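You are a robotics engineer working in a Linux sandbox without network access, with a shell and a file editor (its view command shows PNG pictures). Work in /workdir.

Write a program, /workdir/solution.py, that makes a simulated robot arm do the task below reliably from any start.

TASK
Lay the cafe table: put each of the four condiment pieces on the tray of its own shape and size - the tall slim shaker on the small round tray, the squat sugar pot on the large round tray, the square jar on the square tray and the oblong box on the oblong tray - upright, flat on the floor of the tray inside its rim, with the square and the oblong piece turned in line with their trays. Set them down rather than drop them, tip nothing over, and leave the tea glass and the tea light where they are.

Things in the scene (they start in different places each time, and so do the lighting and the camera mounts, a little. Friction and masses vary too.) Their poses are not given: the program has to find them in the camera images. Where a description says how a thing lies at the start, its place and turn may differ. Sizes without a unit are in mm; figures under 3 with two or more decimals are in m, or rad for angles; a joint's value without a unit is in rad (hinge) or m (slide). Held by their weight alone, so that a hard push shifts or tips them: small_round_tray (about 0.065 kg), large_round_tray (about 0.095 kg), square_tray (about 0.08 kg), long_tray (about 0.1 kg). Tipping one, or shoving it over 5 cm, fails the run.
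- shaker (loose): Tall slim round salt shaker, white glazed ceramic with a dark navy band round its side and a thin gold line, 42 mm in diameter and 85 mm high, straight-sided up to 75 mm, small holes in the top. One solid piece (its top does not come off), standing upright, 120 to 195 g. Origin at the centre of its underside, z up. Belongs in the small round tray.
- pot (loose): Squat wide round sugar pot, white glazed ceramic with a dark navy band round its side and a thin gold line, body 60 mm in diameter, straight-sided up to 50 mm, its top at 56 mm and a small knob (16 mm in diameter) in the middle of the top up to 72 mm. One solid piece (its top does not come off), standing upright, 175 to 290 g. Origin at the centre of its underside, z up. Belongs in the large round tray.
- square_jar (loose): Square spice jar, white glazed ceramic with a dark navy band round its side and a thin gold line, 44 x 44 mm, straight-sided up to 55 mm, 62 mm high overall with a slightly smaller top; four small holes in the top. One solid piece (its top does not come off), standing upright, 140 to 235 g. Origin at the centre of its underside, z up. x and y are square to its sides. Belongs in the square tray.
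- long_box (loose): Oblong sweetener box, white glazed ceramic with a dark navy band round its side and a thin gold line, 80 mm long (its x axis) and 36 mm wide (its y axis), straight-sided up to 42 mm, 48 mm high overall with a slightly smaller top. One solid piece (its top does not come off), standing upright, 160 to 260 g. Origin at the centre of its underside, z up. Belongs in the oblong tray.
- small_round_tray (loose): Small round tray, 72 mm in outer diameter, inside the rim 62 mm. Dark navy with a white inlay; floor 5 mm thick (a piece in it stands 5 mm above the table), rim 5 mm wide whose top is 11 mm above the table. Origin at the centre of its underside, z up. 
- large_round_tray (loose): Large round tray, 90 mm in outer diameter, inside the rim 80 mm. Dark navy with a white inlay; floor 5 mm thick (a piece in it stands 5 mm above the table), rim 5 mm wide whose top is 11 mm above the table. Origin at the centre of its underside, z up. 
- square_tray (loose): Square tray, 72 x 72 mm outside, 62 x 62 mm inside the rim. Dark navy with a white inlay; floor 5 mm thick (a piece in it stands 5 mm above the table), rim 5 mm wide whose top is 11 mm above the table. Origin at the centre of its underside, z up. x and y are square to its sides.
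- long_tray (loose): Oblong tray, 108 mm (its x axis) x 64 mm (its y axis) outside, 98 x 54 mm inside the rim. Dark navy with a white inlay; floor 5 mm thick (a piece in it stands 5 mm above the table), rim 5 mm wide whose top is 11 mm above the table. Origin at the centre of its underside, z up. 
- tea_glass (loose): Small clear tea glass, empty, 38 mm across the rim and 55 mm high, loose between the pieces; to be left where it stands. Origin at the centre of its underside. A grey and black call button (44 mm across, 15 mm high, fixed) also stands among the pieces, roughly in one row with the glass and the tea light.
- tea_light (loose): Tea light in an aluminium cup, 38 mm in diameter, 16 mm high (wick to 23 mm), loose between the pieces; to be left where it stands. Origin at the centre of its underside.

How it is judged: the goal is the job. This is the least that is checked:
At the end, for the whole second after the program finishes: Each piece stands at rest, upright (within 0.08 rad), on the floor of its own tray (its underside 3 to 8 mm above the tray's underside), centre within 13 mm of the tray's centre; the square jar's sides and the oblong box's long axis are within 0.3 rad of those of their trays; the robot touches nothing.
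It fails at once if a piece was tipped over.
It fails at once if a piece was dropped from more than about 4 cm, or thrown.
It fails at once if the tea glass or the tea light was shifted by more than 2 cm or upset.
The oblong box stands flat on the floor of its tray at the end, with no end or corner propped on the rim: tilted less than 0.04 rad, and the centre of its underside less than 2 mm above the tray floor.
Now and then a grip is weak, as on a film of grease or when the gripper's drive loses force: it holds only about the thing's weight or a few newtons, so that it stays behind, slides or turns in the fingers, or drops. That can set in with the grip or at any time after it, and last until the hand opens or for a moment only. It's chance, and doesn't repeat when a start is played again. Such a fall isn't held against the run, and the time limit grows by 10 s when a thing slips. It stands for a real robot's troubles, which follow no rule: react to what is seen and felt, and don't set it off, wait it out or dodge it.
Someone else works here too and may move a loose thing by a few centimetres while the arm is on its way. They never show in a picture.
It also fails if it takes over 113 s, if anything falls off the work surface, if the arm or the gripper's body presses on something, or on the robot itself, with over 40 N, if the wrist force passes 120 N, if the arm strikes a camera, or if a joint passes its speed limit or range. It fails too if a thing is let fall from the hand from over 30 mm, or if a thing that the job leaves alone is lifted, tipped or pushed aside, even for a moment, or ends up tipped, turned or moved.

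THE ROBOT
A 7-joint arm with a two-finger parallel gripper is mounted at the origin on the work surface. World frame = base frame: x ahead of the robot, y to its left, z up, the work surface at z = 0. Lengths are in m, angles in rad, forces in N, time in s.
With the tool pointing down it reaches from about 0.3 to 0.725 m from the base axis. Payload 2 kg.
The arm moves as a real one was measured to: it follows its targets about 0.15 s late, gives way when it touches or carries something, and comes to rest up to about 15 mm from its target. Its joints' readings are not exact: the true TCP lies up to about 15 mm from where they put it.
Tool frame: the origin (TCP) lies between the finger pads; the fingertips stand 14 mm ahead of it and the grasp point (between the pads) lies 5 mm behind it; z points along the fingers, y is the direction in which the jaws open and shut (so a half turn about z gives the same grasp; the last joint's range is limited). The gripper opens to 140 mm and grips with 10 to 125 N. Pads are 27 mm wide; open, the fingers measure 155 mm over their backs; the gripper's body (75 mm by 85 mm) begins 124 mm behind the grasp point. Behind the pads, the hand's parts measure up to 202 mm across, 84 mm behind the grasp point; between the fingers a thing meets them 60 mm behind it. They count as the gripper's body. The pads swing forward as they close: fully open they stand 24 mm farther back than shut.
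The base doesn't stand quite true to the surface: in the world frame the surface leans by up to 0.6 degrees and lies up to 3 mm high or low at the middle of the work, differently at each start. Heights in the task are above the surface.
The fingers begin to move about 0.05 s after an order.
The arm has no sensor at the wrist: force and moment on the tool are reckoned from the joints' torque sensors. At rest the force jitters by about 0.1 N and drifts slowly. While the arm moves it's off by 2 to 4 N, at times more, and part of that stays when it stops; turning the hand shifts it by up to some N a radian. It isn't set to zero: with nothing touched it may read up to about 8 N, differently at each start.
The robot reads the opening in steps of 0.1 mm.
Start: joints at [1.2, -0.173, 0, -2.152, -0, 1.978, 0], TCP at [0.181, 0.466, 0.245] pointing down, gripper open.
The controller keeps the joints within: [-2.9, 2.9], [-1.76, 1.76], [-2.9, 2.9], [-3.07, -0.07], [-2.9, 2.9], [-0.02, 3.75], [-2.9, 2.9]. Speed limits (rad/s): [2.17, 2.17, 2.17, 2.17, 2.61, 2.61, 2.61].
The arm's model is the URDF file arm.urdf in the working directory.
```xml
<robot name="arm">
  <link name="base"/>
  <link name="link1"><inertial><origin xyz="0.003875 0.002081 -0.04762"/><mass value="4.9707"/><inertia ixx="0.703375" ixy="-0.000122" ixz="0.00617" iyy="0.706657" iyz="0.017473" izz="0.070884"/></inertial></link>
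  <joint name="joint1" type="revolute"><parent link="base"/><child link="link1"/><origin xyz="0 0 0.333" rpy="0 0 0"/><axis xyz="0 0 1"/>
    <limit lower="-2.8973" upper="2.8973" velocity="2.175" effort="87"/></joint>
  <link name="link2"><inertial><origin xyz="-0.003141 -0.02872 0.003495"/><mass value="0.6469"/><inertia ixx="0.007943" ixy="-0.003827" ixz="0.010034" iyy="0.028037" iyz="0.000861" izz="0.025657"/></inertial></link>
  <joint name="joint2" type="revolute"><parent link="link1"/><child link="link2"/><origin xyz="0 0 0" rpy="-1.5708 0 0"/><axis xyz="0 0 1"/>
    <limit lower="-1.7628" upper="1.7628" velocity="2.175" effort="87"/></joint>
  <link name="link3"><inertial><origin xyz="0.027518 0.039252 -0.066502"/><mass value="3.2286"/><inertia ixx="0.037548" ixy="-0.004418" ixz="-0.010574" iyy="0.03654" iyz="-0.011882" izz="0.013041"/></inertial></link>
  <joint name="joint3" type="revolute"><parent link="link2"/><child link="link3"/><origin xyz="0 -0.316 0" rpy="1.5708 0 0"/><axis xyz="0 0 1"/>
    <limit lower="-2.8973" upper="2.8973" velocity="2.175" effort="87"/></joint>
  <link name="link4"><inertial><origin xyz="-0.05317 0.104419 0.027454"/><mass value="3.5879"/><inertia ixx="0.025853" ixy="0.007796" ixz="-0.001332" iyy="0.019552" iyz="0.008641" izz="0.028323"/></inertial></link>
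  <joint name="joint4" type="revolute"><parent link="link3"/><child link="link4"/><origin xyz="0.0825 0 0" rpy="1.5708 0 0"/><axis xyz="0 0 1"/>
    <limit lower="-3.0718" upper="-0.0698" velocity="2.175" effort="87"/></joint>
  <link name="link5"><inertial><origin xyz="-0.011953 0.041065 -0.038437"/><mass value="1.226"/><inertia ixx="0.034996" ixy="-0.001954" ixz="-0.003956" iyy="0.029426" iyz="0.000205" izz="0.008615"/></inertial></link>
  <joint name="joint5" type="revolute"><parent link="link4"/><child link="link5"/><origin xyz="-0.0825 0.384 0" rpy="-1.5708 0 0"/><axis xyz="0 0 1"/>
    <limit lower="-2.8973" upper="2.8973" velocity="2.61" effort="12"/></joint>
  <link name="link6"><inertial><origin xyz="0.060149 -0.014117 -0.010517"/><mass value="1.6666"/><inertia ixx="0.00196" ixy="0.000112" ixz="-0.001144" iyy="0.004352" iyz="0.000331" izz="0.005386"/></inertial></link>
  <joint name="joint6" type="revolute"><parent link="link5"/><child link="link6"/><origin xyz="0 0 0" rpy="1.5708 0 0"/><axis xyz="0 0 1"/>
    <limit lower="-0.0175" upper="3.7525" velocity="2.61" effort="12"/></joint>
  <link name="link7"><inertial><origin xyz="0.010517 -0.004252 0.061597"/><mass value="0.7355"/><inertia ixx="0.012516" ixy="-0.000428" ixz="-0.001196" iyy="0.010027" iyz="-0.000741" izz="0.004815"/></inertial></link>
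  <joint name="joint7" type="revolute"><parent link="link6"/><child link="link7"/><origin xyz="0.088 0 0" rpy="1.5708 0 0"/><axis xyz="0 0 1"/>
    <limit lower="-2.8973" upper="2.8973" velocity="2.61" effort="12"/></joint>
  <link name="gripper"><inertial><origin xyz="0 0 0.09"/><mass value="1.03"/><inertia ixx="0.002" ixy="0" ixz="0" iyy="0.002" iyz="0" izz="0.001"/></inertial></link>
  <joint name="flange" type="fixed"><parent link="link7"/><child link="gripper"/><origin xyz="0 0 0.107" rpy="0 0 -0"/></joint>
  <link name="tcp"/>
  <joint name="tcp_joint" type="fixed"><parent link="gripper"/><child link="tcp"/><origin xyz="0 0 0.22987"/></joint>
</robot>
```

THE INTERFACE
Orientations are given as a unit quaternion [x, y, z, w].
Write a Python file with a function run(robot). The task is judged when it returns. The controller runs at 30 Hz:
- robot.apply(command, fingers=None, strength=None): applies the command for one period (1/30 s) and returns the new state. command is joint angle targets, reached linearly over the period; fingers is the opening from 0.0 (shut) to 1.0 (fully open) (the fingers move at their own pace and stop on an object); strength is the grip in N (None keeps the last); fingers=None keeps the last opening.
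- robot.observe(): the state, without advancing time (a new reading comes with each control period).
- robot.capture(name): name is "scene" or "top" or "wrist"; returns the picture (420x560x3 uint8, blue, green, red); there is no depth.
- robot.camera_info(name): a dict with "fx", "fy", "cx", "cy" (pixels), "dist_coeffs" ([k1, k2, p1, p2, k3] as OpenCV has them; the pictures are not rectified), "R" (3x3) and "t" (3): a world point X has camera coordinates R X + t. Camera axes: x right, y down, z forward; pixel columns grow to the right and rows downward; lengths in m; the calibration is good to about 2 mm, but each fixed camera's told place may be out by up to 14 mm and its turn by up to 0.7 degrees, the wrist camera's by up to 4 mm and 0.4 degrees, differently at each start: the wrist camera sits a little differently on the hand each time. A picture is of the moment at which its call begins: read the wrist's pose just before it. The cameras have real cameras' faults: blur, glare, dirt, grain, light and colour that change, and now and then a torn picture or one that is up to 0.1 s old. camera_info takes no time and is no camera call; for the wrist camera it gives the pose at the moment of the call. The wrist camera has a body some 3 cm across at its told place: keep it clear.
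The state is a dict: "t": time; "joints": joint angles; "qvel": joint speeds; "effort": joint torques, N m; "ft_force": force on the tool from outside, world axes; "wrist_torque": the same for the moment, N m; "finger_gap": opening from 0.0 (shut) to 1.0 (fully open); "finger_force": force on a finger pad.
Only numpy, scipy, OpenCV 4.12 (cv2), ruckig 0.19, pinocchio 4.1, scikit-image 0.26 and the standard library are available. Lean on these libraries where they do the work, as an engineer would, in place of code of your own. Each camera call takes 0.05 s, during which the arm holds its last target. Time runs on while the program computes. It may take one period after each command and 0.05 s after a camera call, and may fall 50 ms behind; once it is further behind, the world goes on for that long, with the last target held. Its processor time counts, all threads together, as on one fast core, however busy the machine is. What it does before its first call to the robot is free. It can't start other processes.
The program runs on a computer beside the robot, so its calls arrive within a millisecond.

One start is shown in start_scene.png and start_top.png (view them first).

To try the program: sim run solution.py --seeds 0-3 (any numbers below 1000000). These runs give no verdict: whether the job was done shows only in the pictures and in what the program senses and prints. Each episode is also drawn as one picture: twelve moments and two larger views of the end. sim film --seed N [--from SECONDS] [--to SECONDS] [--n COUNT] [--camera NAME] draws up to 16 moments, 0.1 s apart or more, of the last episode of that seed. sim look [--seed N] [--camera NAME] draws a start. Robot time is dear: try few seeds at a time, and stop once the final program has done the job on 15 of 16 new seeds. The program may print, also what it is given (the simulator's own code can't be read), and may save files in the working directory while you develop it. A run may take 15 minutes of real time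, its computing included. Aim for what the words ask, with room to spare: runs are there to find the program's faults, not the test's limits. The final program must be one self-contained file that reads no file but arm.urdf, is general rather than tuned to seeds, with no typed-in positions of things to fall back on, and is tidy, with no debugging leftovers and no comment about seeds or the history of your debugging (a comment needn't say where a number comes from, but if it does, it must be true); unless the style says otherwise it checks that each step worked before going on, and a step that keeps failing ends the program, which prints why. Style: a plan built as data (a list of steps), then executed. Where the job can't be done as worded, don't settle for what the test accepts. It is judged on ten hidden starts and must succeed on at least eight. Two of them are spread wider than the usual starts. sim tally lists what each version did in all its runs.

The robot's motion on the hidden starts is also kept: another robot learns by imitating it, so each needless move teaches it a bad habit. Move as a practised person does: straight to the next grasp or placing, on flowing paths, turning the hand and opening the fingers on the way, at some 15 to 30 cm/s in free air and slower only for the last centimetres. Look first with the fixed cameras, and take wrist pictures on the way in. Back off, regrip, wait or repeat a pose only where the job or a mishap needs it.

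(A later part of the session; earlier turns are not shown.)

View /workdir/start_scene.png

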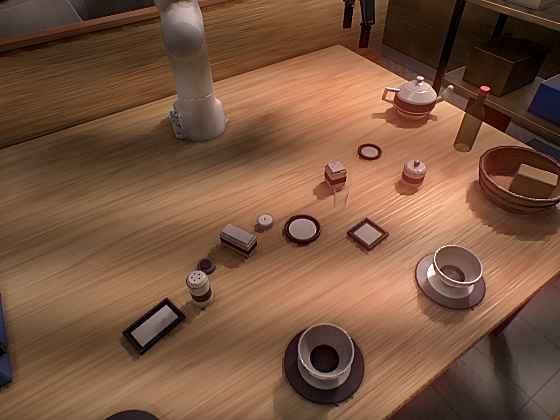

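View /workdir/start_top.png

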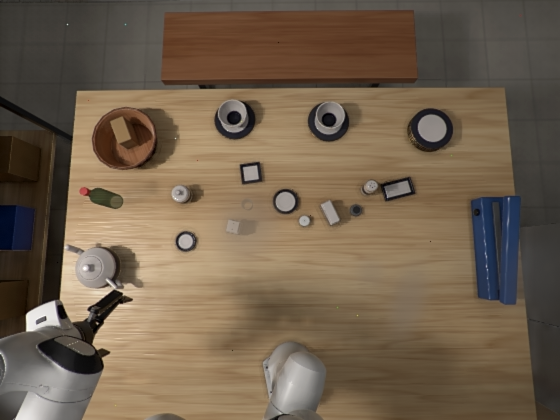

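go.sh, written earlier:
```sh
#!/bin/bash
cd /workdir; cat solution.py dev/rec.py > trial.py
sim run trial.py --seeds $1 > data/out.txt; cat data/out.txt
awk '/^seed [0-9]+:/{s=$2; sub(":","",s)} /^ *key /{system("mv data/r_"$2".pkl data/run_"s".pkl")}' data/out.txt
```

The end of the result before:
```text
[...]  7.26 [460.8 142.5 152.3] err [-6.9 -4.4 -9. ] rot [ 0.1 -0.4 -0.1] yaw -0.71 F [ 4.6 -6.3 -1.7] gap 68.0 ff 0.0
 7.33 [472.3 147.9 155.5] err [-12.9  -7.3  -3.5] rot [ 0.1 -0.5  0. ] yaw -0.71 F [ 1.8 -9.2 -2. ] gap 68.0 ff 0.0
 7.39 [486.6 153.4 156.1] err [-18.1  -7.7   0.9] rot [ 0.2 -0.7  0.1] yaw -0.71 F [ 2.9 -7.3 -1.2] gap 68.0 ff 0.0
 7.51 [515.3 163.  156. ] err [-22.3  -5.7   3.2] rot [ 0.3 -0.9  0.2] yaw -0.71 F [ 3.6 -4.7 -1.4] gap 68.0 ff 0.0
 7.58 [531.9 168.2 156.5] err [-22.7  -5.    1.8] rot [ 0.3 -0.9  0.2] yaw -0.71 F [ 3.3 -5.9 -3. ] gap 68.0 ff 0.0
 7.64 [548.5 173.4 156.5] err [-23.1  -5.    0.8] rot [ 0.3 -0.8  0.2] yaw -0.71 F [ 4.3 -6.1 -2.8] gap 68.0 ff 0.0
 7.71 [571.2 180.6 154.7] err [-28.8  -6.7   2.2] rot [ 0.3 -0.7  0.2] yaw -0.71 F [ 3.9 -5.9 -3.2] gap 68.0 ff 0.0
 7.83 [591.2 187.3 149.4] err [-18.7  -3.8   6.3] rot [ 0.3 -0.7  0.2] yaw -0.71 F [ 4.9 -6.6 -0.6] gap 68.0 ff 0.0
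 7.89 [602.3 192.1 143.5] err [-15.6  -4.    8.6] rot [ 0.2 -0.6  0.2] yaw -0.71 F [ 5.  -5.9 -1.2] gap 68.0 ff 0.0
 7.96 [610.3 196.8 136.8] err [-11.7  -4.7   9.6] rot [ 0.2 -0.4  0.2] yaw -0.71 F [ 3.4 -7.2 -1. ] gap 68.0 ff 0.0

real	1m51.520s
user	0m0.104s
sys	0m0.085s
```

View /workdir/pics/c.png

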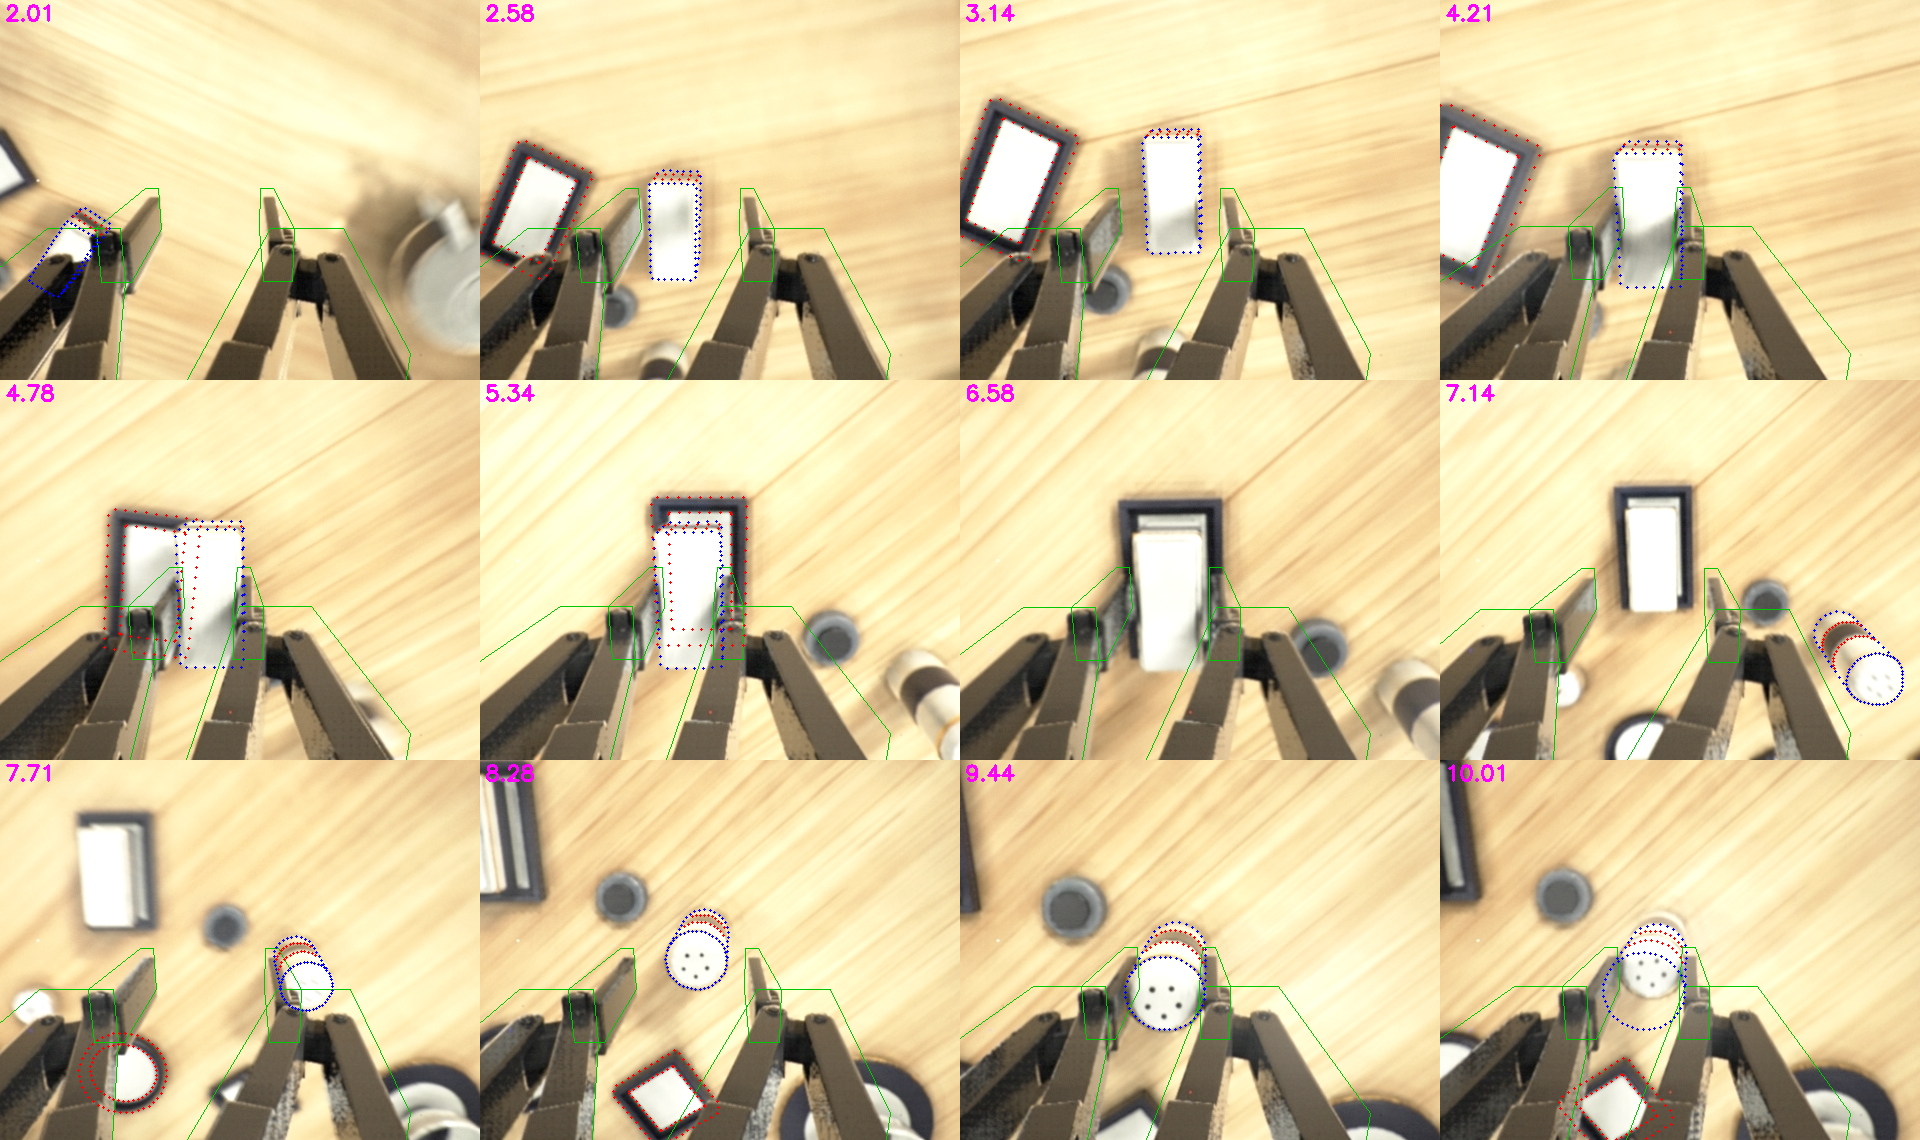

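```bash
cd /workdir; python3 dev/an.py 0 traj,all 9.2 11;python3 dev/an.py 0 sight 0 11; sim film --seed 0 --from 9.3 --to 11.3 --n 12
```

```text
 9.21 [618.1 202.8  54.4] err [-1.1  0.4  1.4] rot [0.  0.1 0.1] yaw -0.71 F [ 2.8 -7.5 -1.3] gap 51.3 ff 0.0
 9.24 [618.1 202.8  54.4] err [-1.   0.4  1.4] rot [0.  0.1 0.1] yaw -0.71 F [ 2.8 -7.4 -1.3] gap 48.3 ff 0.0
 9.28 [618.1 202.8  54.4] err [-1.   0.4  1.4] rot [0.  0.1 0. ] yaw -0.71 F [ 2.7 -7.3 -1. ] gap 45.3 ff 0.0
 9.31 [618.1 202.8  54.4] err [-0.9  0.4  1.4] rot [0.  0.1 0. ] yaw -0.71 F [ 3.3 -6.2 -0.6] gap 42.3 ff 0.7
 9.34 [618.1 202.8  54.4] err [-0.6  0.4  1.6] rot [0.1 0.  0. ] yaw -0.71 F [ 0.6 -8.2  3.6] gap 40.2 ff 41.3
 9.38 [618.1 202.8  54.4] err [-0.2  0.5  1.8] rot [ 0.1 -0.   0. ] yaw -0.71 F [ 4.5 -6.2 -3.3] gap 40.1 ff 44.6
 9.41 [618.1 202.8  54.4] err [-0.2  0.5  1.8] rot [ 0.1 -0.   0. ] yaw -0.71 F [ 2.9 -6.7 -2. ] gap 40.1 ff 44.8
 9.44 [618.1 202.8  54.4] err [-0.2  0.5  1.8] rot [ 0.1 -0.   0. ] yaw -0.71 F [ 3.2 -6.7 -1.8] gap 40.1 ff 44.9
 9.53 [618.1 202.8  54.6] err [-0.2  0.5  1.6] rot [ 0.1 -0.   0. ] yaw -0.71 F [ 3.3 -6.8 -1.1] gap 40.1 ff 43.8
 9.56 [618.1 202.8  55.2] err [-0.2  0.5  1.1] rot [ 0.1 -0.  -0. ] yaw -0.71 F [ 3.4 -6.9 -1.1] gap 40.1 ff 43.8
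 9.59 [618.1 202.8  56.3] err [-0.2  0.5 -0.1] rot [ 0.1 -0.  -0. ] yaw -0.71 F [ 3.6 -6.8 -2. ] gap 40.8 ff 22.8
 9.62 [618.1 202.8  58.2] err [-0.2  0.5 -2. ] rot [ 0.1 -0.  -0. ] yaw -0.71 F [ 3.5 -6.9 -2.7] gap 41.1 ff 16.6
 9.66 [618.1 202.8  60.9] err [-0.2  0.5 -4.7] rot [ 0.1 -0.  -0. ] yaw -0.71 F [ 3.4 -7.1 -2.7] gap 41.1 ff 15.1
 9.69 [618.1 202.8  64.5] err [ 0.   0.5 -8.2] rot [ 0.1 -0.1 -0. ] yaw -0.71 F [ 3.2 -7.5 -4. ] gap 41.1 ff 14.8
 9.72 [618.1 202.8  72.5] err [  0.5   0.6 -15.5] rot [ 0.1 -0.1 -0. ] yaw -0.71 F [ 3.8 -7.7 -4.9] gap 41.1 ff 14.6
 9.81 [618.1 202.8  81.4] err [  1.8   1.1 -18.8] rot [ 0.1 -0.2 -0. ] yaw -0.71 F [ 4.3 -7.7 -5. ] gap 41.1 ff 12.8
 9.84 [618.1 202.8  86.7] err [  2.4   1.2 -19.8] rot [ 0.1 -0.2 -0. ] yaw -0.71 F [ 4.8 -6.4 -3.5] gap 41.1 ff 11.6
 9.88 [618.1 202.7  91.7] err [  3.1   1.5 -19.9] rot [ 0.1 -0.3 -0. ] yaw -0.71 F [ 4.1 -7.1 -4.3] gap 41.1 ff 10.5
 9.91 [618.  202.5  96.3] err [  3.7   1.9 -19.1] rot [ 0.1 -0.3 -0. ] yaw -0.71 F [ 4.1 -6.9 -2.5] gap 41.1 ff 9.3
 9.94 [617.8 201.9 100.2] err [  4.3   2.6 -17.2] rot [ 0.1 -0.3 -0. ] yaw -0.71 F [ 4.2 -7.2 -3. ] gap 41.1 ff 7.9
 9.97 [617.4 200.8 103.4] err [  5.    3.7 -14.6] rot [ 0.1 -0.3 -0. ] yaw -0.71 F [ 3.7 -7.8 -2.7] gap 40.6 ff 11.7
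10.01 [616.  197.1 106.8] err [  6.4   7.2 -12.7] rot [ 0.1 -0.3 -0. ] yaw -0.71 F [ 3.1 -6.3 -3.9] gap 39.8 ff 13.7
10.09 [613.6 191.  108.1] err [ 9.7 11.2 -0.3] rot [ 0.2 -0.6 -0.2] yaw -0.71 F [ 6.2 -3.3  1.8] gap 24.1 ff 0.0
 2.01 sight long_box          s0.64 f0.96 v0.20 [486.5 256.5  -0.1] d [ 15.8 -12.1  -0.1] [-0.   0.   2.1]
 2.29 sight long_box          s0.90 f0.95 v0.53 [484.  259.4   2. ] d [13.3 -9.2  2. ] [-0.   0.   0.2]
 2.29 sight long_tray         s0.94 f1.00 v0.69 [449.9 137.6  11.6] d [ 9.9 -9.  11.6] [-0.  -0.   0.5]
 2.58 sight long_box          s0.86 f0.93 v1.00 [479.6 256.5   3.3] d [  8.9 -12.1   3.2] [-0.  0. -0.]
 2.58 sight long_tray         s0.94 f1.00 v0.69 [449.  134.1   6.7] d [  9.  -12.5   6.7] [-0.  -0.   0.7]
 2.86 sight long_box          s0.88 f0.94 v1.00 [478.3 257.3   6.1] d [-1.3  0.8  3.2] [-0.  -0.   0.3]
 2.86 sight long_tray         s0.93 f0.89 v0.79 [448.5 136.2   9.9] d [-0.5  2.1  6.9] [-0.  -0.  -0.1]
 3.14 sight long_box          s0.89 f0.94 v1.00 [477.3 257.2   7.6] d [-1.1 -0.1  1.6] [-0.  -0.   0.1]
 3.14 sight long_tray         s0.93 f0.90 v0.83 [448.1 136.4  10.4] d [-0.4  0.2  4.4] [-0. -0.  0.]
 3.92 sight long_tray         s0.92 f0.93 v0.68 [448.2 137.6  10.3] d [0.2 1.2 2.4] [-0.  -0.  -0.1]
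 4.21 sight long_tray         s0.91 f0.89 v0.69 [448.3 137.6  10.5] d [0.1 0.1 1.4] [-0.  -0.  -0.1]
 4.49 sight long_tray         s0.90 f0.85 v0.80 [447.4 137.6  13.1] d [-0.9 -0.1  3.4] [0.  0.  0.1]
 4.78 sight long_tray         s0.90 f0.96 v0.38 [446.6 134.2   9.2] d [-0.7 -3.4 -2.2] [0.  0.  0.6]
 5.06 sight long_tray         s0.92 f1.00 v0.36 [445.9 135.2   9.1] d [-0.7  1.  -1.2] [-0.  -0.  -0.6]
 5.34 sight long_tray         s0.95 f1.00 v0.40 [446.2 135.3   8. ] d [ 0.2  0.1 -1.7] [-0.  -0.  -0.1]
 5.62 sight long_tray         s0.94 f1.00 v0.42 [446.  135.4   8.2] d [-0.1  0.1 -0.7] [-0.  -0.   0.3]
 7.14 sight shaker            s0.88 f0.94 v1.00 [617.3 207.1   7.5] d [-0.3  0.1 -1. ] [-0.  0.  0.]
 7.42 sight shaker            s0.92 f0.96 v0.63 [617.4 204.6   7.9] d [ 0.1 -2.5 -0.1] [ 0.  0. -0.]
 7.42 sight large_round_tray  s0.98 f1.00 v0.64 [598.3 -14.9   9.7] d [-0.8  0.1  1.7] [0. 0. 0.]
 7.71 sight shaker            s0.88 f0.91 v0.50 [617.6 203.2   9.6] d [ 0.2 -1.4  0.9] [ 0.  0. -0.]
 7.71 sight large_round_tray  s0.97 f0.95 v0.50 [599.5 -18.    7.8] d [ 1.2 -3.1 -0.9] [ 0.  0. -0.]
 7.99 sight shaker            s0.82 f0.92 v0.91 [618.4 202.4   5.7] d [ 0.8 -0.8 -2.7] [ 0.  0. -0.]
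 7.99 sight square_tray       s0.96 f1.00 v0.63 [713.8  69.6  14. ] d [-2.3  0.9  5.5] [-0.  -0.   0.3]
 8.28 sight shaker            s0.77 f0.95 v1.00 [618.3 202.5   6.4] d [-0.1  0.1 -3.9] [ 0.  0. -0.]
 8.28 sight square_tray       s0.96 f1.00 v0.64 [715.5  70.4  13.5] d [1.7 0.8 3.2] [-0.  -0.   0.4]
 8.56 sight shaker            s0.73 f0.94 v1.00 [618.1 202.8   6.8] d [-0.2  0.3 -4.3] [ 0.  0. -0.]
 8.56 sight square_tray       s0.95 f1.00 v0.57 [715.4  70.7  13.9] d [-0.1  0.3  2.8] [-0. -0. -0.]
10.01 sight square_tray       s0.95 f1.00 v0.37 [714.9  71.8  13. ] d [-0.5  1.1  1.4] [-0.  -0.   0.5]
picture: /workdir/pics/part_0_0.png
```

View /workdir/pics/part_0_0.png

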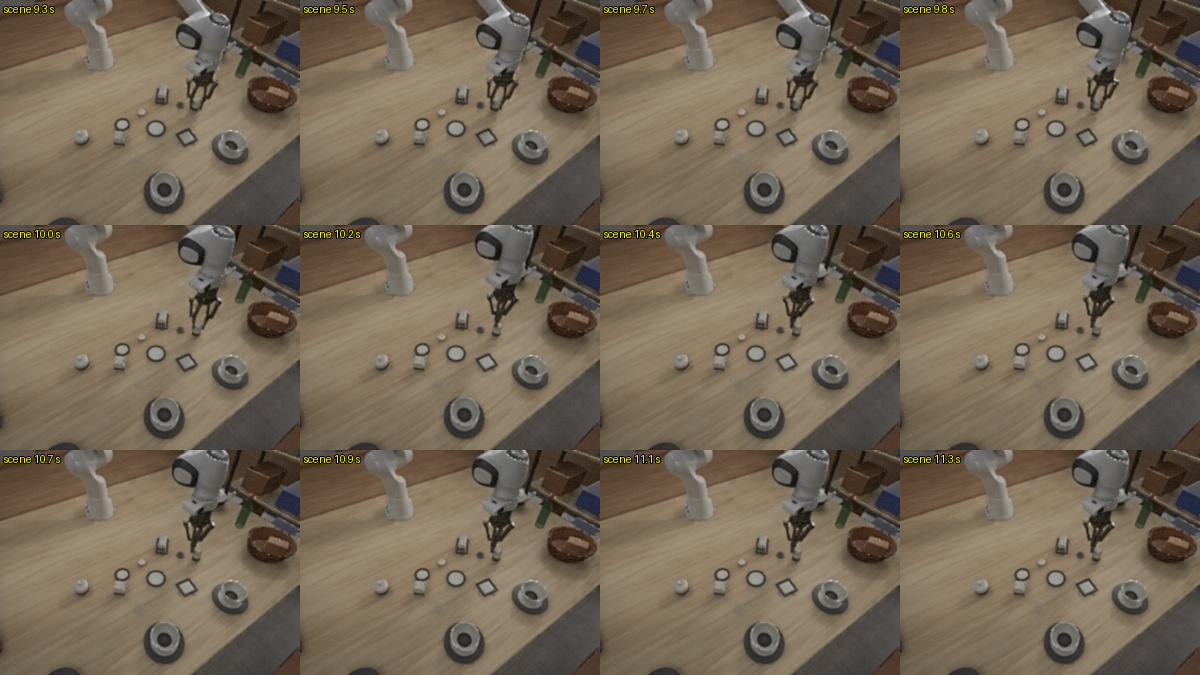

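```bash
cd /workdir; python3 - <<'E'
s=open('solution.py').read()
def rep(a,b):
    global s
    assert s.count(a)==1,(a,s.count(a)); s=s.replace(a,b)
def between(a,b,new):
    global s
    i=s.index(a); j=s.index(b,i) if b else len(s); s=s[:i]+new+s[j:]
rep('''class Mishap(Exception):
    """A step did not work out."""
''','''class Mishap(Exception):
    """A step did not work out. remedy lists the steps to take in its place; None repeats it."""

    def __init__(self, reason, remedy=None):
        super().__init__(reason)
        self.remedy = remedy
''')
between('        tint = cv2.resize(self.tint','def model_edges','''        scale = self.eye[2] / -self.extrinsic.rotation[2, 2] / self.K[0, 0] / (6 * MM)
        tint, clear = (cv2.resize(a, None, fx=scale, fy=scale, interpolation=cv2.INTER_AREA)
                       for a in (self.tint, self.clear.astype(np.float32)))
        wood = (cv2.medianBlur(np.uint8(np.clip(tint * 150 + 200, 0, 255)), 33) - 200.0) / 150
        spots = cv2.GaussianBlur(np.clip((tint - wood) / self.contrast, 0, 0.5) * clear, (0, 0), 2.7)
        peaks = peak_local_max(spots, min_distance=3, threshold_abs=0.01)
        x, y, _ = self.on_plane((peaks[:, ::-1] + 0.5) / scale - 0.5, z).T
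        return np.c_[x, y][(np.abs(np.hypot(x, y) - 0.52) < 0.26) & (x > np.abs(y) / 2)][:count]


''')
between('def all_turns','@dataclass\nclass Fit','''def all_turns(shape, pose, step=0.3):
    """The pose, turned about the vertical in all the ways that look different."""
    turns = np.linspace(0, shape.period, max(round(shape.period / step), 1), endpoint=False)
    return [pin.SE3(pin.exp3(turn * UP) @ pose.rotation, pose.translation) for turn in turns]


def search(shape, poses, views, reach, step=3 * MM):
    """The best match among level shifts of some poses: (score up to 1, pose)."""
    ticks = np.arange(-round(reach / step), round(reach / step) + 1) * step
    shifts = np.stack(np.meshgrid(ticks, ticks, [0.0]), axis=-1).reshape(-1, 3)
    best = -1.0, poses[0]
    for pose in poses:
        centre, score = pose.act(0.8 * shape.side * UP), 0.0
        for view in views:
            points, normals, channel, weight = model_edges(shape, pose, view)
            moves = (view.project(centre + shifts) - view.project(centre)).astype(np.float32)
            pixels = view.project(transform(pose, points)).astype(np.float32)[:, None] + moves
            match, seen = view.sample(view.directions, pixels, channel, normals)
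            score = score + weight @ match / np.maximum(weight @ seen, 0.35 * weight.sum()) / len(views)
        i = np.argmax(score)
        if score[i] > best[0]:
            best = score[i], pin.SE3(pose.rotation, pose.translation + shifts[i])
    return best


''')
rep("search(shape, upright(*place), views, 18 * MM, all_turns(shape))","search(shape, all_turns(shape, upright(*place)), views, 18 * MM)")
rep("search(shape, pose, views, reach)[1]","search(shape, [pose], views, reach)[1]")
rep('''    def fingers(self''','''    def bodies(self):
        """Convex bodies that cover the fingers, the hand and the links, for masking pictures."""
        hand = self.pose
        spine = [self.data.oMi[i].translation for i in (2, 4, 5, 7)] + [hand.act(-0.17 * UP)]
        cube = np.array(list(itertools.product((-0.06, 0.06), repeat=3)))
        return ([np.vstack([a + cube, b + cube]) for a, b in itertools.pairwise(spine)]
                + [transform(hand, body) for body in finger_bodies(self.gap)])

    def halt(self):
        """Brings the reference to rest as soon as it can."""
        for glide in (self.level, self.lift, self.turn, self.tilt):
            glide.halt()

    def fingers(self''')
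rep('''    def advance(self, dt):''','''    def halt(self):
        velocity = np.array(self.input.current_velocity)
        stopping_time = np.abs(velocity).max() / self.input.max_acceleration[0] + 0.2
        self.aim(self.input.current_position + velocity * stopping_time / 2, self.order[-1])

    def advance(self, dt):''')
rep('''    action: str
    piece: str
    target: str
''','''    action: str       # the name of a Worker method
    piece: str | None = None
''')
rep('''[Step("pick", piece, piece), Step("place", piece, TRAY_OF[piece])]''','''[Step("pick", piece), Step("place", piece), Step("check", piece)]''')
rep('''    return [step for piece in min(itertools.permutations(TRAY_OF), key=cost) for step in steps_for(piece)]''','''    order = min(itertools.permutations(TRAY_OF), key=cost)
    return [step for piece in order for step in steps_for(piece)] + [Step("inspect")]''')
between('class Worker',None,'''def tilt_in_hand(pose):
    """How far a piece at this pose in the tool frame has turned about the jaws' axis."""
    return np.arctan2(-pose.rotation[0, 2], -pose.rotation[2, 2])


def misfit(piece, pose, tray):
    """How far the piece's foot reaches beyond the floor of its tray; negative if it is inside."""
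    foot = transform(pose, SHAPES[piece].ring(0.0)[0])[:, :2]
    return distance_to(SHAPES[TRAY_OF[piece]], tray, foot).max() + RIM_WIDTH


class Table:
    """The map of the table, kept in the frame of the arm's own joint readings."""

    def __init__(self, poses, fixed):
        self.poses = poses
        self.extrinsics = [view.extrinsic for view in fixed]
        self.drift = np.zeros(3)      # of the map, since the fixed cameras made it
        self.anchored = False         # whether wrist pictures have tied it to the arm yet
        self.sightings = {}           # from the last wrist picture
        self.laid = set()

    def bodies(self, *but):
        return [SHAPES[name].body(pose) for name, pose in self.poses.items() if name not in but]

    def align(self, fixed):
        """Puts new views from the fixed cameras into the map's frame."""
        for view, extrinsic in zip(fixed, self.extrinsics):
            view.extrinsic = extrinsic * upright(*-self.drift)
        return fixed

    def sight(self, name, view, anywhere):
        """Where a wrist view shows a thing, or None. It may have been moved by somebody."""
        shape, known = SHAPES[name], self.poses[name]
        view = view.without(self.bodies(name))
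        score, pose = search(shape, [known, self.sightings.get(name, known)][:1 + (name in self.sightings)],
                             [view], 12 * MM if self.anchored else 30 * MM)
        if score < 0.68 and anywhere:
            far = search(shape, all_turns(shape, known, 0.2), [view], 68 * MM, 4 * MM)
            score, pose = far if far[0] > score + 0.05 else (score, pose)
        if score < 0.55:
            return None
        pose = upright(*pose.translation[:2], known.translation[2], yaw_of(pose))
        fit = refine(shape, pose, [view], standing(shape, 6 * MM if shape.kind == "tray" else 3 * MM))
        dbg('sight', name, score, fit, view, known)
        return fit.pose if fit.found > 0.6 and fit.visible > 0.25 else None

    def update(self, view, focus):
        """Brings the map up to date from a wrist view, and returns the names of the things measured."""
        def in_picture(name):
            pixel = view.project(self.poses[name].act(SHAPES[name].side * UP))
            return np.all(np.abs(pixel - view.K[:2, 2]) < view.K[:2, 2] - 25)

        free = [name for piece, tray in TRAY_OF.items() if piece not in self.laid for name in (piece, tray)
                if name in self.poses and in_picture(name)]
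        nearest = sorted(free, key=lambda name: apart(self.poses[name], self.poses[focus]))[:3]
        seen = {name: pose for name in nearest if (pose := self.sight(name, view, name == focus)) is not None}
        # A picture may be late or torn, so a jump counts only when two pictures agree on it.
        sure = {name: pose for name, pose in seen.items() if apart(pose, self.poses[name]) < 6 * MM
                or name in self.sightings and apart(pose, self.sightings[name]) < 6 * MM
                or not self.anchored and len(seen) > 1}
        self.sightings = seen
        if not sure:
            return sure
        # What the things have shifted in common is the arm's error, and holds for all the others.
        shifts = np.array([pose.translation - self.poses[name].translation for name, pose in sure.items()])
        outvoted = self.anchored and len(sure) < 3 and np.abs(shifts[:, :2]).max() > 10 * MM
        common = np.median(np.vstack([shifts, np.zeros(((3 - len(sure)) * outvoted, 3))]), axis=0)
        common[2] = 0.5 * np.average(shifts[:, 2], weights=[1.0 if SHAPES[name].kind == "tray" else 0.3 for name in sure])
        self.drift, self.anchored = self.drift + common, True
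        for name, pose in self.poses.items():
            self.poses[name] = upright(*common) * pose
        for name, pose in sure.items():
            self.poses[name] = upright(*pose.translation[:2], self.poses[name].translation[2], yaw_of(pose))
        return sure

    def clear_height(self, start, goal, radius, ignore=None, climb=0.0):
        """The height to pass over everything near a straight way, when climbing at some slope."""
        way, gone = np.linspace(start[:2], goal[:2], 40), np.linspace(0, norm(goal[:2] - start[:2]), 40)
        height = self.drift[2] + (0.0 if "tea_glass" in self.poses else SHAPES["tea_glass"].height)
        for name, pose in self.poses.items():
            near = distance_to(SHAPES[name], pose, way) < radius
            if name != ignore and near.any():
                height = max(height, SHAPES[name].body(pose)[:, 2].max() - climb * gone[near.argmax()])
        return height


@dataclass
class Load:
    """The piece in the hand."""
    name: str
    pose: pin.SE3         # in the tool frame
    origin: pin.SE3       # where it stood
    gap: float            # the fingers' opening on it
    shifted: bool = False


class Worker:
    """Carries out the steps of a plan."""
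    PICTURE_INTERVAL = 0.24

    def __init__(self, arm, table):
        self.arm, self.table, self.poses = arm, table, table.poses
        self.load = None
        self.last_picture = -np.inf

    # ---- seeing and feeling

    def picture_due(self):
        return self.arm.time - self.last_picture > self.PICTURE_INTERVAL

    def wrist_view(self):
        """A wrist view with the fingers and their load masked. It keeps track of the load."""
        view, hand = self.arm.picture()
        self.last_picture = self.arm.time
        hidden = [transform(hand, body) for body in finger_bodies(self.arm.gap)]
        if self.load:
            self.watch_load(view.without([]), hand)
            hidden.append(SHAPES[self.load.name].body(hand * self.load.pose))
        return view.without(hidden, 3)

    def watch_load(self, view, hand):
        """Measures the piece in the hand, where it can slide along the pads and turn between them."""
        load, shape = self.load, SHAPES[self.load.name]
        view.extrinsic = view.extrinsic * hand
        spread = [8 * MM, 3 * MM, 8 * MM, 0.005, 0.04, 0.02 if shape.period else 1e-4]
        fit = refine(shape, load.pose, [view], spread, (6, 3, 2))
        if fit.found < 0.6 or abs(tilt_in_hand(fit.pose) - tilt_in_hand(load.pose)) > 0.06:
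            lid = pin.SE3(np.eye(3), load.pose.act(shape.side * UP))
            guesses = [upright(0, 0, slide) * lid * pin.exp6(np.r_[0, 0, 0, 0, turn, 0]) * lid.inverse() * load.pose
                       for slide in np.array([-8, 0, 8, 16, 25, 36, 48]) * MM for turn in (-0.3, -0.15, 0, 0.15, 0.3)]
            other = refine(shape, search(shape, guesses, [view], 10 * MM, 2 * MM)[1], [view], spread, (6, 3, 2))
            fit = other if other.found > fit.found + 0.1 else fit
        dbg('held', load.name, 0, fit, view, load.pose)
        moved = norm(fit.pose.act(shape.side * UP) - load.pose.act(shape.side * UP)) > 4 * MM
        turned = abs(tilt_in_hand(fit.pose) - tilt_in_hand(load.pose)) > 0.1
        if fit.found > 0.5 and (moved or turned or load.shifted is None):
            load.pose, load.shifted = fit.pose, load.shifted is not None
        elif load.shifted is None:
            load.shifted = False

    def feel_grip(self):
        """Raises a mishap if the fingers have closed on nothing."""
        load = self.load
        if load and self.arm.gap < load.gap - 4 * MM and self.arm.state["finger_force"] < 2:
            self.load, self.poses[load.name] = None, self.arm.pose * load.pose
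            raise Mishap(f"the {load.name} slipped out of the fingers", [Step("find", load.name), *steps_for(load.name)])

    def carry_on(self, focus, look=True):
        """Lets the motion go on for a period, with a wrist picture when one is due.
        Returns whether the focus was measured, or None if no picture was taken."""
        measured = None
        if look and self.picture_due():
            measured = focus in self.table.update(self.wrist_view(), focus)
        else:
            self.arm.tick()
        self.feel_grip()
        return measured

    # ---- moving

    def travel(self, focus, aim, radius, arc, opening=None):
        """Rises, crosses over and sinks towards the focus in one sweep, looking on the way.
        aim() gives the tool's goal, and how far below the TCP the hand or its load ends.
        Returns as soon as the hand is lined up, without stopping it."""
        arm, table, start = self.arm, self.table, self.arm.time
        crossing = confirmed = False
        misses, slope = 0, 0.45
        while True:
            goal, below = aim()
            here, way = arm.pose.translation, goal[:2] - arm.reference[:2]
            gate = SHAPES[focus].body(self.poses[focus])[:, 2].max() + below + 10 * MM
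            if not crossing and arm.reference[2] > table.clear_height(here, goal, radius, climb=0.5) + below:
                crossing = True
                level_speed = SPEED * max(np.abs(way).max() / max(norm(way), MM), 0.7)
                turn_speed = np.clip(abs(goal[3] - arm.reference[3]) / (0.8 * norm(way) / SPEED + 0.1), 0.5, 1.6)
                if arm.reference[2] > gate + arc:
                    arc = arm.reference[2] - gate
                    slope = min(slope, arc / max(norm(way), MM))
            height = max(table.clear_height(here, goal, radius, focus) + below + HEADROOM, gate + min(arc, slope * norm(way)))
            arm.lift.aim(height, 0.22 if height > arm.reference[2] else 0.14)
            if crossing:
                arm.level.aim(goal[:2], level_speed)
                arm.turn.aim(goal[3], turn_speed)
                arm.tilt.aim(goal[4], 0.6)
                if opening:
                    arm.fingers(opening(), 0.1)
            off = norm(goal[:2] - here[:2])
            if crossing and confirmed and off < 5 * MM and np.abs(goal[3:] - arm.reference[3:]).max() < 0.04:
                return
            measured = self.carry_on(focus, self.load is not None or norm(way) < 0.25)
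            if measured is not None:
                confirmed = off < 0.045 and (measured or confirmed and focus not in table.sightings)
                misses = misses + 1 if off < 0.01 and not measured else 0
            if misses > 3 or arm.time - start > 9:
                raise Mishap(f"the {focus} is not where it was last seen", [Step("find", focus), self.step])

    def rise(self, height, speed=0.22):
        """Lifts the hand straight up, and returns when it is nearly there."""
        self.arm.lift.aim(max(height, self.arm.reference[2]), speed)
        while self.arm.reference[2] < height - 3 * MM:
            self.arm.tick()

    def lower_load(self, aim, focus):
        """Lowers the load until it is felt to stand."""
        arm, forces, start = self.arm, deque(maxlen=12), self.arm.time
        while arm.time - start < 5:
            goal, _ = aim()
            above = arm.pose.translation[2] - goal[2]
            if norm(goal[:2] - arm.pose.translation[:2]) > 10 * MM and above > 8 * MM:
                raise Mishap(f"the {self.load.name} is no longer over its place")
            arm.level.aim(goal[:2], 0.05)
            arm.turn.aim(goal[3], 0.5)
            arm.lift.aim(goal[2] - 25 * MM, np.clip(4 * (arm.reference[2] - goal[2] - 3 * MM), 0.025, 0.12))
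            self.carry_on(focus, above > 12 * MM)
            forces.append(arm.state["ft_force"][2])
            dbg('down', above * 1000, (arm.pose.translation - arm.reference[:3]) * 1000, arm.state["ft_force"])
            if forces[-1] > np.median(forces) + (3.5 if above < 10 * MM else 7) or above < -12 * MM:
                break
        dbg('contact', self.load.name, (arm.pose.translation - goal[:3]) * 1000, self.table.drift * 1000)
        arm.lift.aim(arm.pose.translation[2], 0.05)

    def let_go(self):
        arm, load = self.arm, self.load
        pose = arm.pose * load.pose
        self.load, self.poses[load.name] = None, upright(*pose.translation, yaw_of(pose))
        arm.opening = arm.gap
        arm.fingers(load.gap + 2 * FINGER_ROOM - 2 * MM, 0.08)
        for _ in range(15):
            if arm.gap < load.gap + 12 * MM:
                arm.tick()

    # ---- the steps

    def do(self, step):
        self.step = step
        getattr(self, step.action)(step.piece)

    def pick(self, piece):
        arm, shape = self.arm, SHAPES[piece]
        self.table.laid.discard(piece)
        grasp, chosen_for = choose_grasp(piece, self.poses, arm.reference[3]), self.poses[piece]

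        def aim():
            nonlocal grasp, chosen_for
            pose = self.poses[piece]
            if apart(pose, chosen_for) > 0.02:
                grasp, chosen_for = choose_grasp(piece, self.poses, grasp.yaw), pose
            yaw = grasp.yaw + wrap(yaw_of(pose) - yaw_of(chosen_for), shape.period)
            z = pose.translation[2] + TIP_HEIGHT[piece] + tip_ahead(grasp.width)
            return np.r_[pose.translation[:2], z, yaw, 0.0], tip_ahead(grasp.width)

        if np.any(np.abs(aim()[0] - arm.reference) > [4 * MM, 4 * MM, 0.06, 0.08, 0.05]) or arm.wanted_opening < grasp.width + FINGER_ROOM:
            self.travel(piece, aim, grasp.width / 2 + 33 * MM, 0.04, lambda: grasp.width + 2 * FINGER_ROOM)
        forces, start = deque(maxlen=10), arm.time
        while arm.time - start < 3:
            goal, _ = aim()
            above, off = arm.pose.translation[2] - goal[2], norm(goal[:2] - arm.pose.translation[:2])
            if above < 2 * MM and off < 3 * MM:
                break
            arm.level.aim(goal[:2], 0.05)
            arm.turn.aim(goal[3], 0.5)
            arm.lift.aim(goal[2], 0.14 if above > 0.04 else 0.09)
            self.carry_on(piece, above > 0.02)
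            forces.append(arm.state["ft_force"][2])
            if forces[-1] > np.median(forces) + 7 or off > 11 * MM:
                raise Mishap(f"the way down to the {piece} was not clear", [Step("find", piece), self.step])
        dbg('grasp', piece, (arm.pose.translation - goal[:3]) * 1000, self.table.drift * 1000)
        arm.fingers(grasp.width - 14 * MM, 0.09)
        gaps = deque([np.inf] * 3, maxlen=3)
        while arm.opening > arm.wanted_opening or gaps[0] - gaps[-1] > 0.3 * MM:
            arm.tick()
            gaps.append(arm.gap)
        dbg('closed', arm.gap, arm.state['finger_force'])
        if abs(arm.gap - grasp.width) > 5 * MM:
            raise Mishap(f"the fingers closed to {arm.gap / MM:.0f} mm, not on the {piece}", [Step("find", piece), self.step])
        origin = self.poses.pop(piece)
        self.load = Load(piece, arm.pose.actInv(origin), origin, arm.gap, None)
        self.lift_off()

    def lift_off(self):
        """Starts the lift, and makes sure that the piece comes along."""
        arm, load, base = self.arm, self.load, self.arm.pose.translation[2]
        arm.lift.aim(base + 40 * MM, 0.13)
        self.wrist_view()
        while arm.pose.translation[2] < base + 7 * MM and arm.state["finger_force"] > GRIP_FORCE / 2:
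            arm.tick()
        self.wrist_view()
        if load.shifted or arm.state["finger_force"] < GRIP_FORCE / 2:
            raise Mishap(f"the grip on the {load.name} is weak", [Step("put_back", load.name), self.step])

    def put_back(self, piece):
        """Sets the piece down where it stood and opens the hand, ready for a new grip."""
        arm, load = self.arm, self.load
        arm.halt()

        def aim():
            lowest = SHAPES[piece].body(arm.pose * load.pose)[:, 2].min()
            return np.r_[arm.reference[:2], arm.pose.translation[2] - lowest + load.origin.translation[2], arm.reference[3:]], 0.0

        if arm.pose.translation[2] - aim()[0][2] > 6 * MM:
            self.lower_load(aim, TRAY_OF[piece])
        self.let_go()
        self.poses[piece] = upright(*self.poses[piece].translation[:2], load.origin.translation[2], yaw_of(self.poses[piece]))

    def place(self, piece):
        arm, load, tray, shape = self.arm, self.load, TRAY_OF[piece], SHAPES[piece]
        turn_in_hand = yaw_of(arm.pose * load.pose) - yaw_of(arm.pose)
        release, chosen_for = choose_release(piece, self.poses, arm.reference[3], turn_in_hand, load.gap)[1], self.poses[tray]

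        def aim():
            nonlocal release, chosen_for
            pose = self.poses[tray]
            if apart(pose, chosen_for) > 0.02:
                release, chosen_for = choose_release(piece, self.poses, release, turn_in_hand, load.gap)[1], pose
            tilt = tilt_in_hand(load.pose)
            pitch = np.clip(-tilt, -0.45, 0.45) if abs(tilt) > 0.1 else 0.0
            yaw = release + wrap(yaw_of(pose) - yaw_of(tool_pose(0, 0, 0, release, pitch) * load.pose), shape.period)
            hanging = tool_pose(0, 0, 0, yaw, pitch) * load.pose
            below = -shape.body(hanging)[:, 2].min()
            return np.r_[(pose.translation - hanging.translation)[:2], pose.translation[2] + TRAY_FLOOR + below, yaw, pitch], below

        self.travel(tray, aim, np.hypot(shape.length, shape.width * (not shape.round)) / 2 + 15 * MM, 0.015)
        self.lower_load(aim, tray)
        dbg('misfit', misfit(piece, arm.pose * load.pose, self.poses[tray]) * 1000)
        if misfit(piece, arm.pose * load.pose, self.poses[tray]) > -2 * MM:
            raise Mishap(f"the {piece} came down too near the rim")
        self.let_go()
        self.table.laid.add(piece)

    def check(self, piece):
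        """Looks at the piece on its tray while the hand rises from it."""
        arm, shape, tray = self.arm, SHAPES[piece], self.poses[TRAY_OF[piece]]
        top = tray.translation[2] + TRAY_FLOOR + shape.height + tip_ahead(arm.gap)
        arm.lift.aim(top + HEADROOM + 10 * MM, 0.22)
        while arm.reference[2] < top - 15 * MM:
            arm.tick()
        for _ in range(3):
            view = self.wrist_view()
            score, pose = search(shape, [self.poses[piece]], [view], 9 * MM)
            fit = refine(shape, pose, [view], standing(shape, 8 * MM))
            dbg('check', piece, score, fit, view, self.poses[piece])
            dbg('misfit', misfit(piece, fit.pose, tray) * 1000)
            if score > 0.4 and fit.found > 0.4 and misfit(piece, fit.pose, tray) < 0:
                return
        raise Mishap(f"the {piece} does not stand inside its tray", [Step("find", piece), *steps_for(piece)])

    def find(self, name):
        """Rises for an overview, and looks for a thing that is not where it should be."""
        arm, table, shape = self.arm, self.table, SHAPES[name]
        arm.halt()
        if not self.load:
            arm.fingers(max(arm.gap, shape.width) + FINGER_ROOM, 0.1)
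        self.rise(table.drift[2] + 0.15)
        arm.wait(0.3)
        wrist = self.wrist_view()
        views = [wrist] + [view.without(arm.bodies()) for view in table.align(fixed_views(arm.robot, 1))]
        matches = []
        for view in views:
            view = view.without(table.bodies(name, *(names_of("tray") if shape.kind == "piece" else ())), 1)
            places = [*view.without(table.bodies(name)).blobs(table.drift[2] + shape.height / 2, 3), self.poses[name].translation[:2]]
            for place in places:
                score, pose = search(shape, all_turns(shape, upright(*place, table.drift[2])), [view], 30 * MM)
                fit = refine(shape, pose, [view], standing(shape, 2 * MM))
                dbg('find', name, score, fit, view, self.poses[name])
                matches.append((score, fit.pose))
        score, pose = max(matches, key=lambda match: match[0])
        if score < 0.62:
            raise Mishap(f"the {name} is not to be seen standing anywhere")
        self.poses[name] = pose
        table.sightings.clear()

    def inspect(self, _):
        """A last look with the fixed cameras, in case something was moved after it was laid."""
        arm, table = self.arm, self.table
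        self.rise(table.clear_height(arm.reference, arm.reference, 0.06) + tip_ahead(arm.gap) + HEADROOM)
        arm.wait(0.2)
        scene = table.align(fixed_views(arm.robot, 1))[1].without(arm.bodies())
        for piece, tray in TRAY_OF.items():
            fits = {}
            for name in (piece, tray):
                shape = SHAPES[name]
                view = scene.without(table.bodies(name, tray), 1)
                score, pose = search(shape, all_turns(shape, self.poses[name]), [view], 0.05)
                fit = refine(shape, pose, [view], standing(shape), (3, 2, 2))
                dbg('inspect', name, score, fit, view, self.poses[name])
                if score > 0.6 and fit.visible > 0.4:
                    fits[name] = fit.pose
            if len(fits) == 2:
                dbg('misfit', misfit(piece, fits[piece], fits[tray]) * 1000)
            if len(fits) == 2 and misfit(piece, fits[piece], fits[tray]) > 3 * MM:
                self.poses.update(fits)
                raise Mishap(f"the {piece} is off its tray", [*steps_for(piece), self.step])


def run(robot):
    arm = Arm(robot)
    for tries_left in (2, 1, 0):
        try:
            views = fixed_views(robot, 3)
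            table = Table(survey(views), views)
            break
        except Mishap as mishap:
            if not tries_left:
                print(f"Giving up: {mishap}")
                return
    worker, plan, failures = Worker(arm, table), deque(make_plan(table.poses, arm.pose)), Counter()
    while plan:
        step = plan.popleft()
        try:
            worker.do(step)
        except Mishap as mishap:
            print(f"{arm.time:.1f} s, {step.action}: {mishap}")
            failures[step] += 1
            if failures[step] == MOST_FAILURES:
                print(f"Giving up: the step '{step.action}' failed {MOST_FAILURES} times")
                arm.halt()
                arm.wait(0.5)
                return
            plan.extendleft(reversed(mishap.remedy or [step]))
    print(f"The table is laid after {arm.time:.1f} s")
''')
rep('''@dataclass
class Step''','''@dataclass(frozen=True)
class Step''')
rep('TRAY_FLOOR = 5 * MM\n','TRAY_FLOOR, RIM_WIDTH = 5 * MM, 5 * MM\n')
rep("HEADROOM = 22 * MM        # over whatever the hand or its load passes\n","HEADROOM = 22 * MM        # over whatever the hand or its load passes\nMOST_FAILURES = 4         # of one step\n")
rep('''def fixed_views(robot):
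    """The top and scene views, each the median of three pictures."""''','''def fixed_views(robot, count):
    """The top and scene views, each the median of some pictures."""''')
rep("for _ in range(3)], axis=0)","for _ in range(count)], axis=0)")
open('solution.py','w').write(s)

s=open('dev/rec.py').read()
rep("""    if kind in('sight','held'):
        t,name""","""    t=_ARM[0].time
    if kind in('sight','held','check','find','inspect'):
        name""")
rep("_DBG.append((kind,*a))","_DBG.append((kind,t,*a))")
open('dev/rec.py','w').write(s)
s=open('dev/an.py').read()
s=s.replace("in('sight','held')","in('sight','held','check','find','inspect')")
open('dev/an.py','w').write(s)
E
python3 dev/t_fix2.py | cut -c1-20 | tr '\n' ' '; time dev/go.sh 0-3
```

```text
seed 0: ran (28.35 s, 0.68 s of it while the program computed)
  peaks (forces smoothed over 0.04 s; joint_speed as a share of its limit): {'wrist_N': 7.91, 'joint_speed': 0.46}
  printed:
    The table is laid after 26.7 s
    key 10634
seed 1: ran (30.57 s, 0.95 s of it while the program computed)
  peaks (forces smoothed over 0.04 s; joint_speed as a share of its limit): {'wrist_N': 8.41, 'joint_speed': 0.52}
  printed:
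    The table is laid after 28.8 s
    key 70446
seed 2: ran (28.18 s, 0.72 s of it while the program computed)
  peaks (forces smoothed over 0.04 s; joint_speed as a share of its limit): {'wrist_N': 8.64, 'joint_speed': 0.68}; upsets: ['shaker was moved 19 mm at 1.9 s']
  printed:
    The table is laid after 26.5 s
    key 1109
seed 3: ran (28.62 s, 0.76 s of it while the program computed)
  peaks (forces smoothed over 0.04 s; joint_speed as a share of its limit): {'wrist_N': 7.52, 'joint_speed': 0.66}; upsets: ['shaker was moved 25 mm at 4.9 s']
  printed:
    The table is laid after 27.0 s
    key 30452
seed 0 drawn, picture: /workdir/pics/film_25_0.png
seed 1 drawn, picture: /workdir/pics/film_25_1.png
seed 2 drawn, picture: /workdir/pics/film_25_2.png
seed 3 drawn, picture: /workdir/pics/film_25_3.png
4 run
Traceback (most recent call last):
  File "/workdir/dev/t_fix2.py", line 11, in <module>
    poses=survey(views);t1=time.time(); plan=make_plan(poses,upright(.18,.47)); print(i,round(t1-t,2),round(time.time()-t1,2),len(poses),[(s.piece,round(choose_grasp(s.piece,poses,0).cost,2)) for s in plan[::2]])
                                                                                                                                                         ~~~~~~~~~~~~^^^^^^^^^^^^^^^^^
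  File "/workdir/solution.py", line 621, in choose_grasp
    shape, pose = SHAPES[piece], poses[piece]
                  ~~~~~~^^^^^^^
KeyError: None

real	3m10.276s
user	0m0.115s
sys	0m0.073s
```

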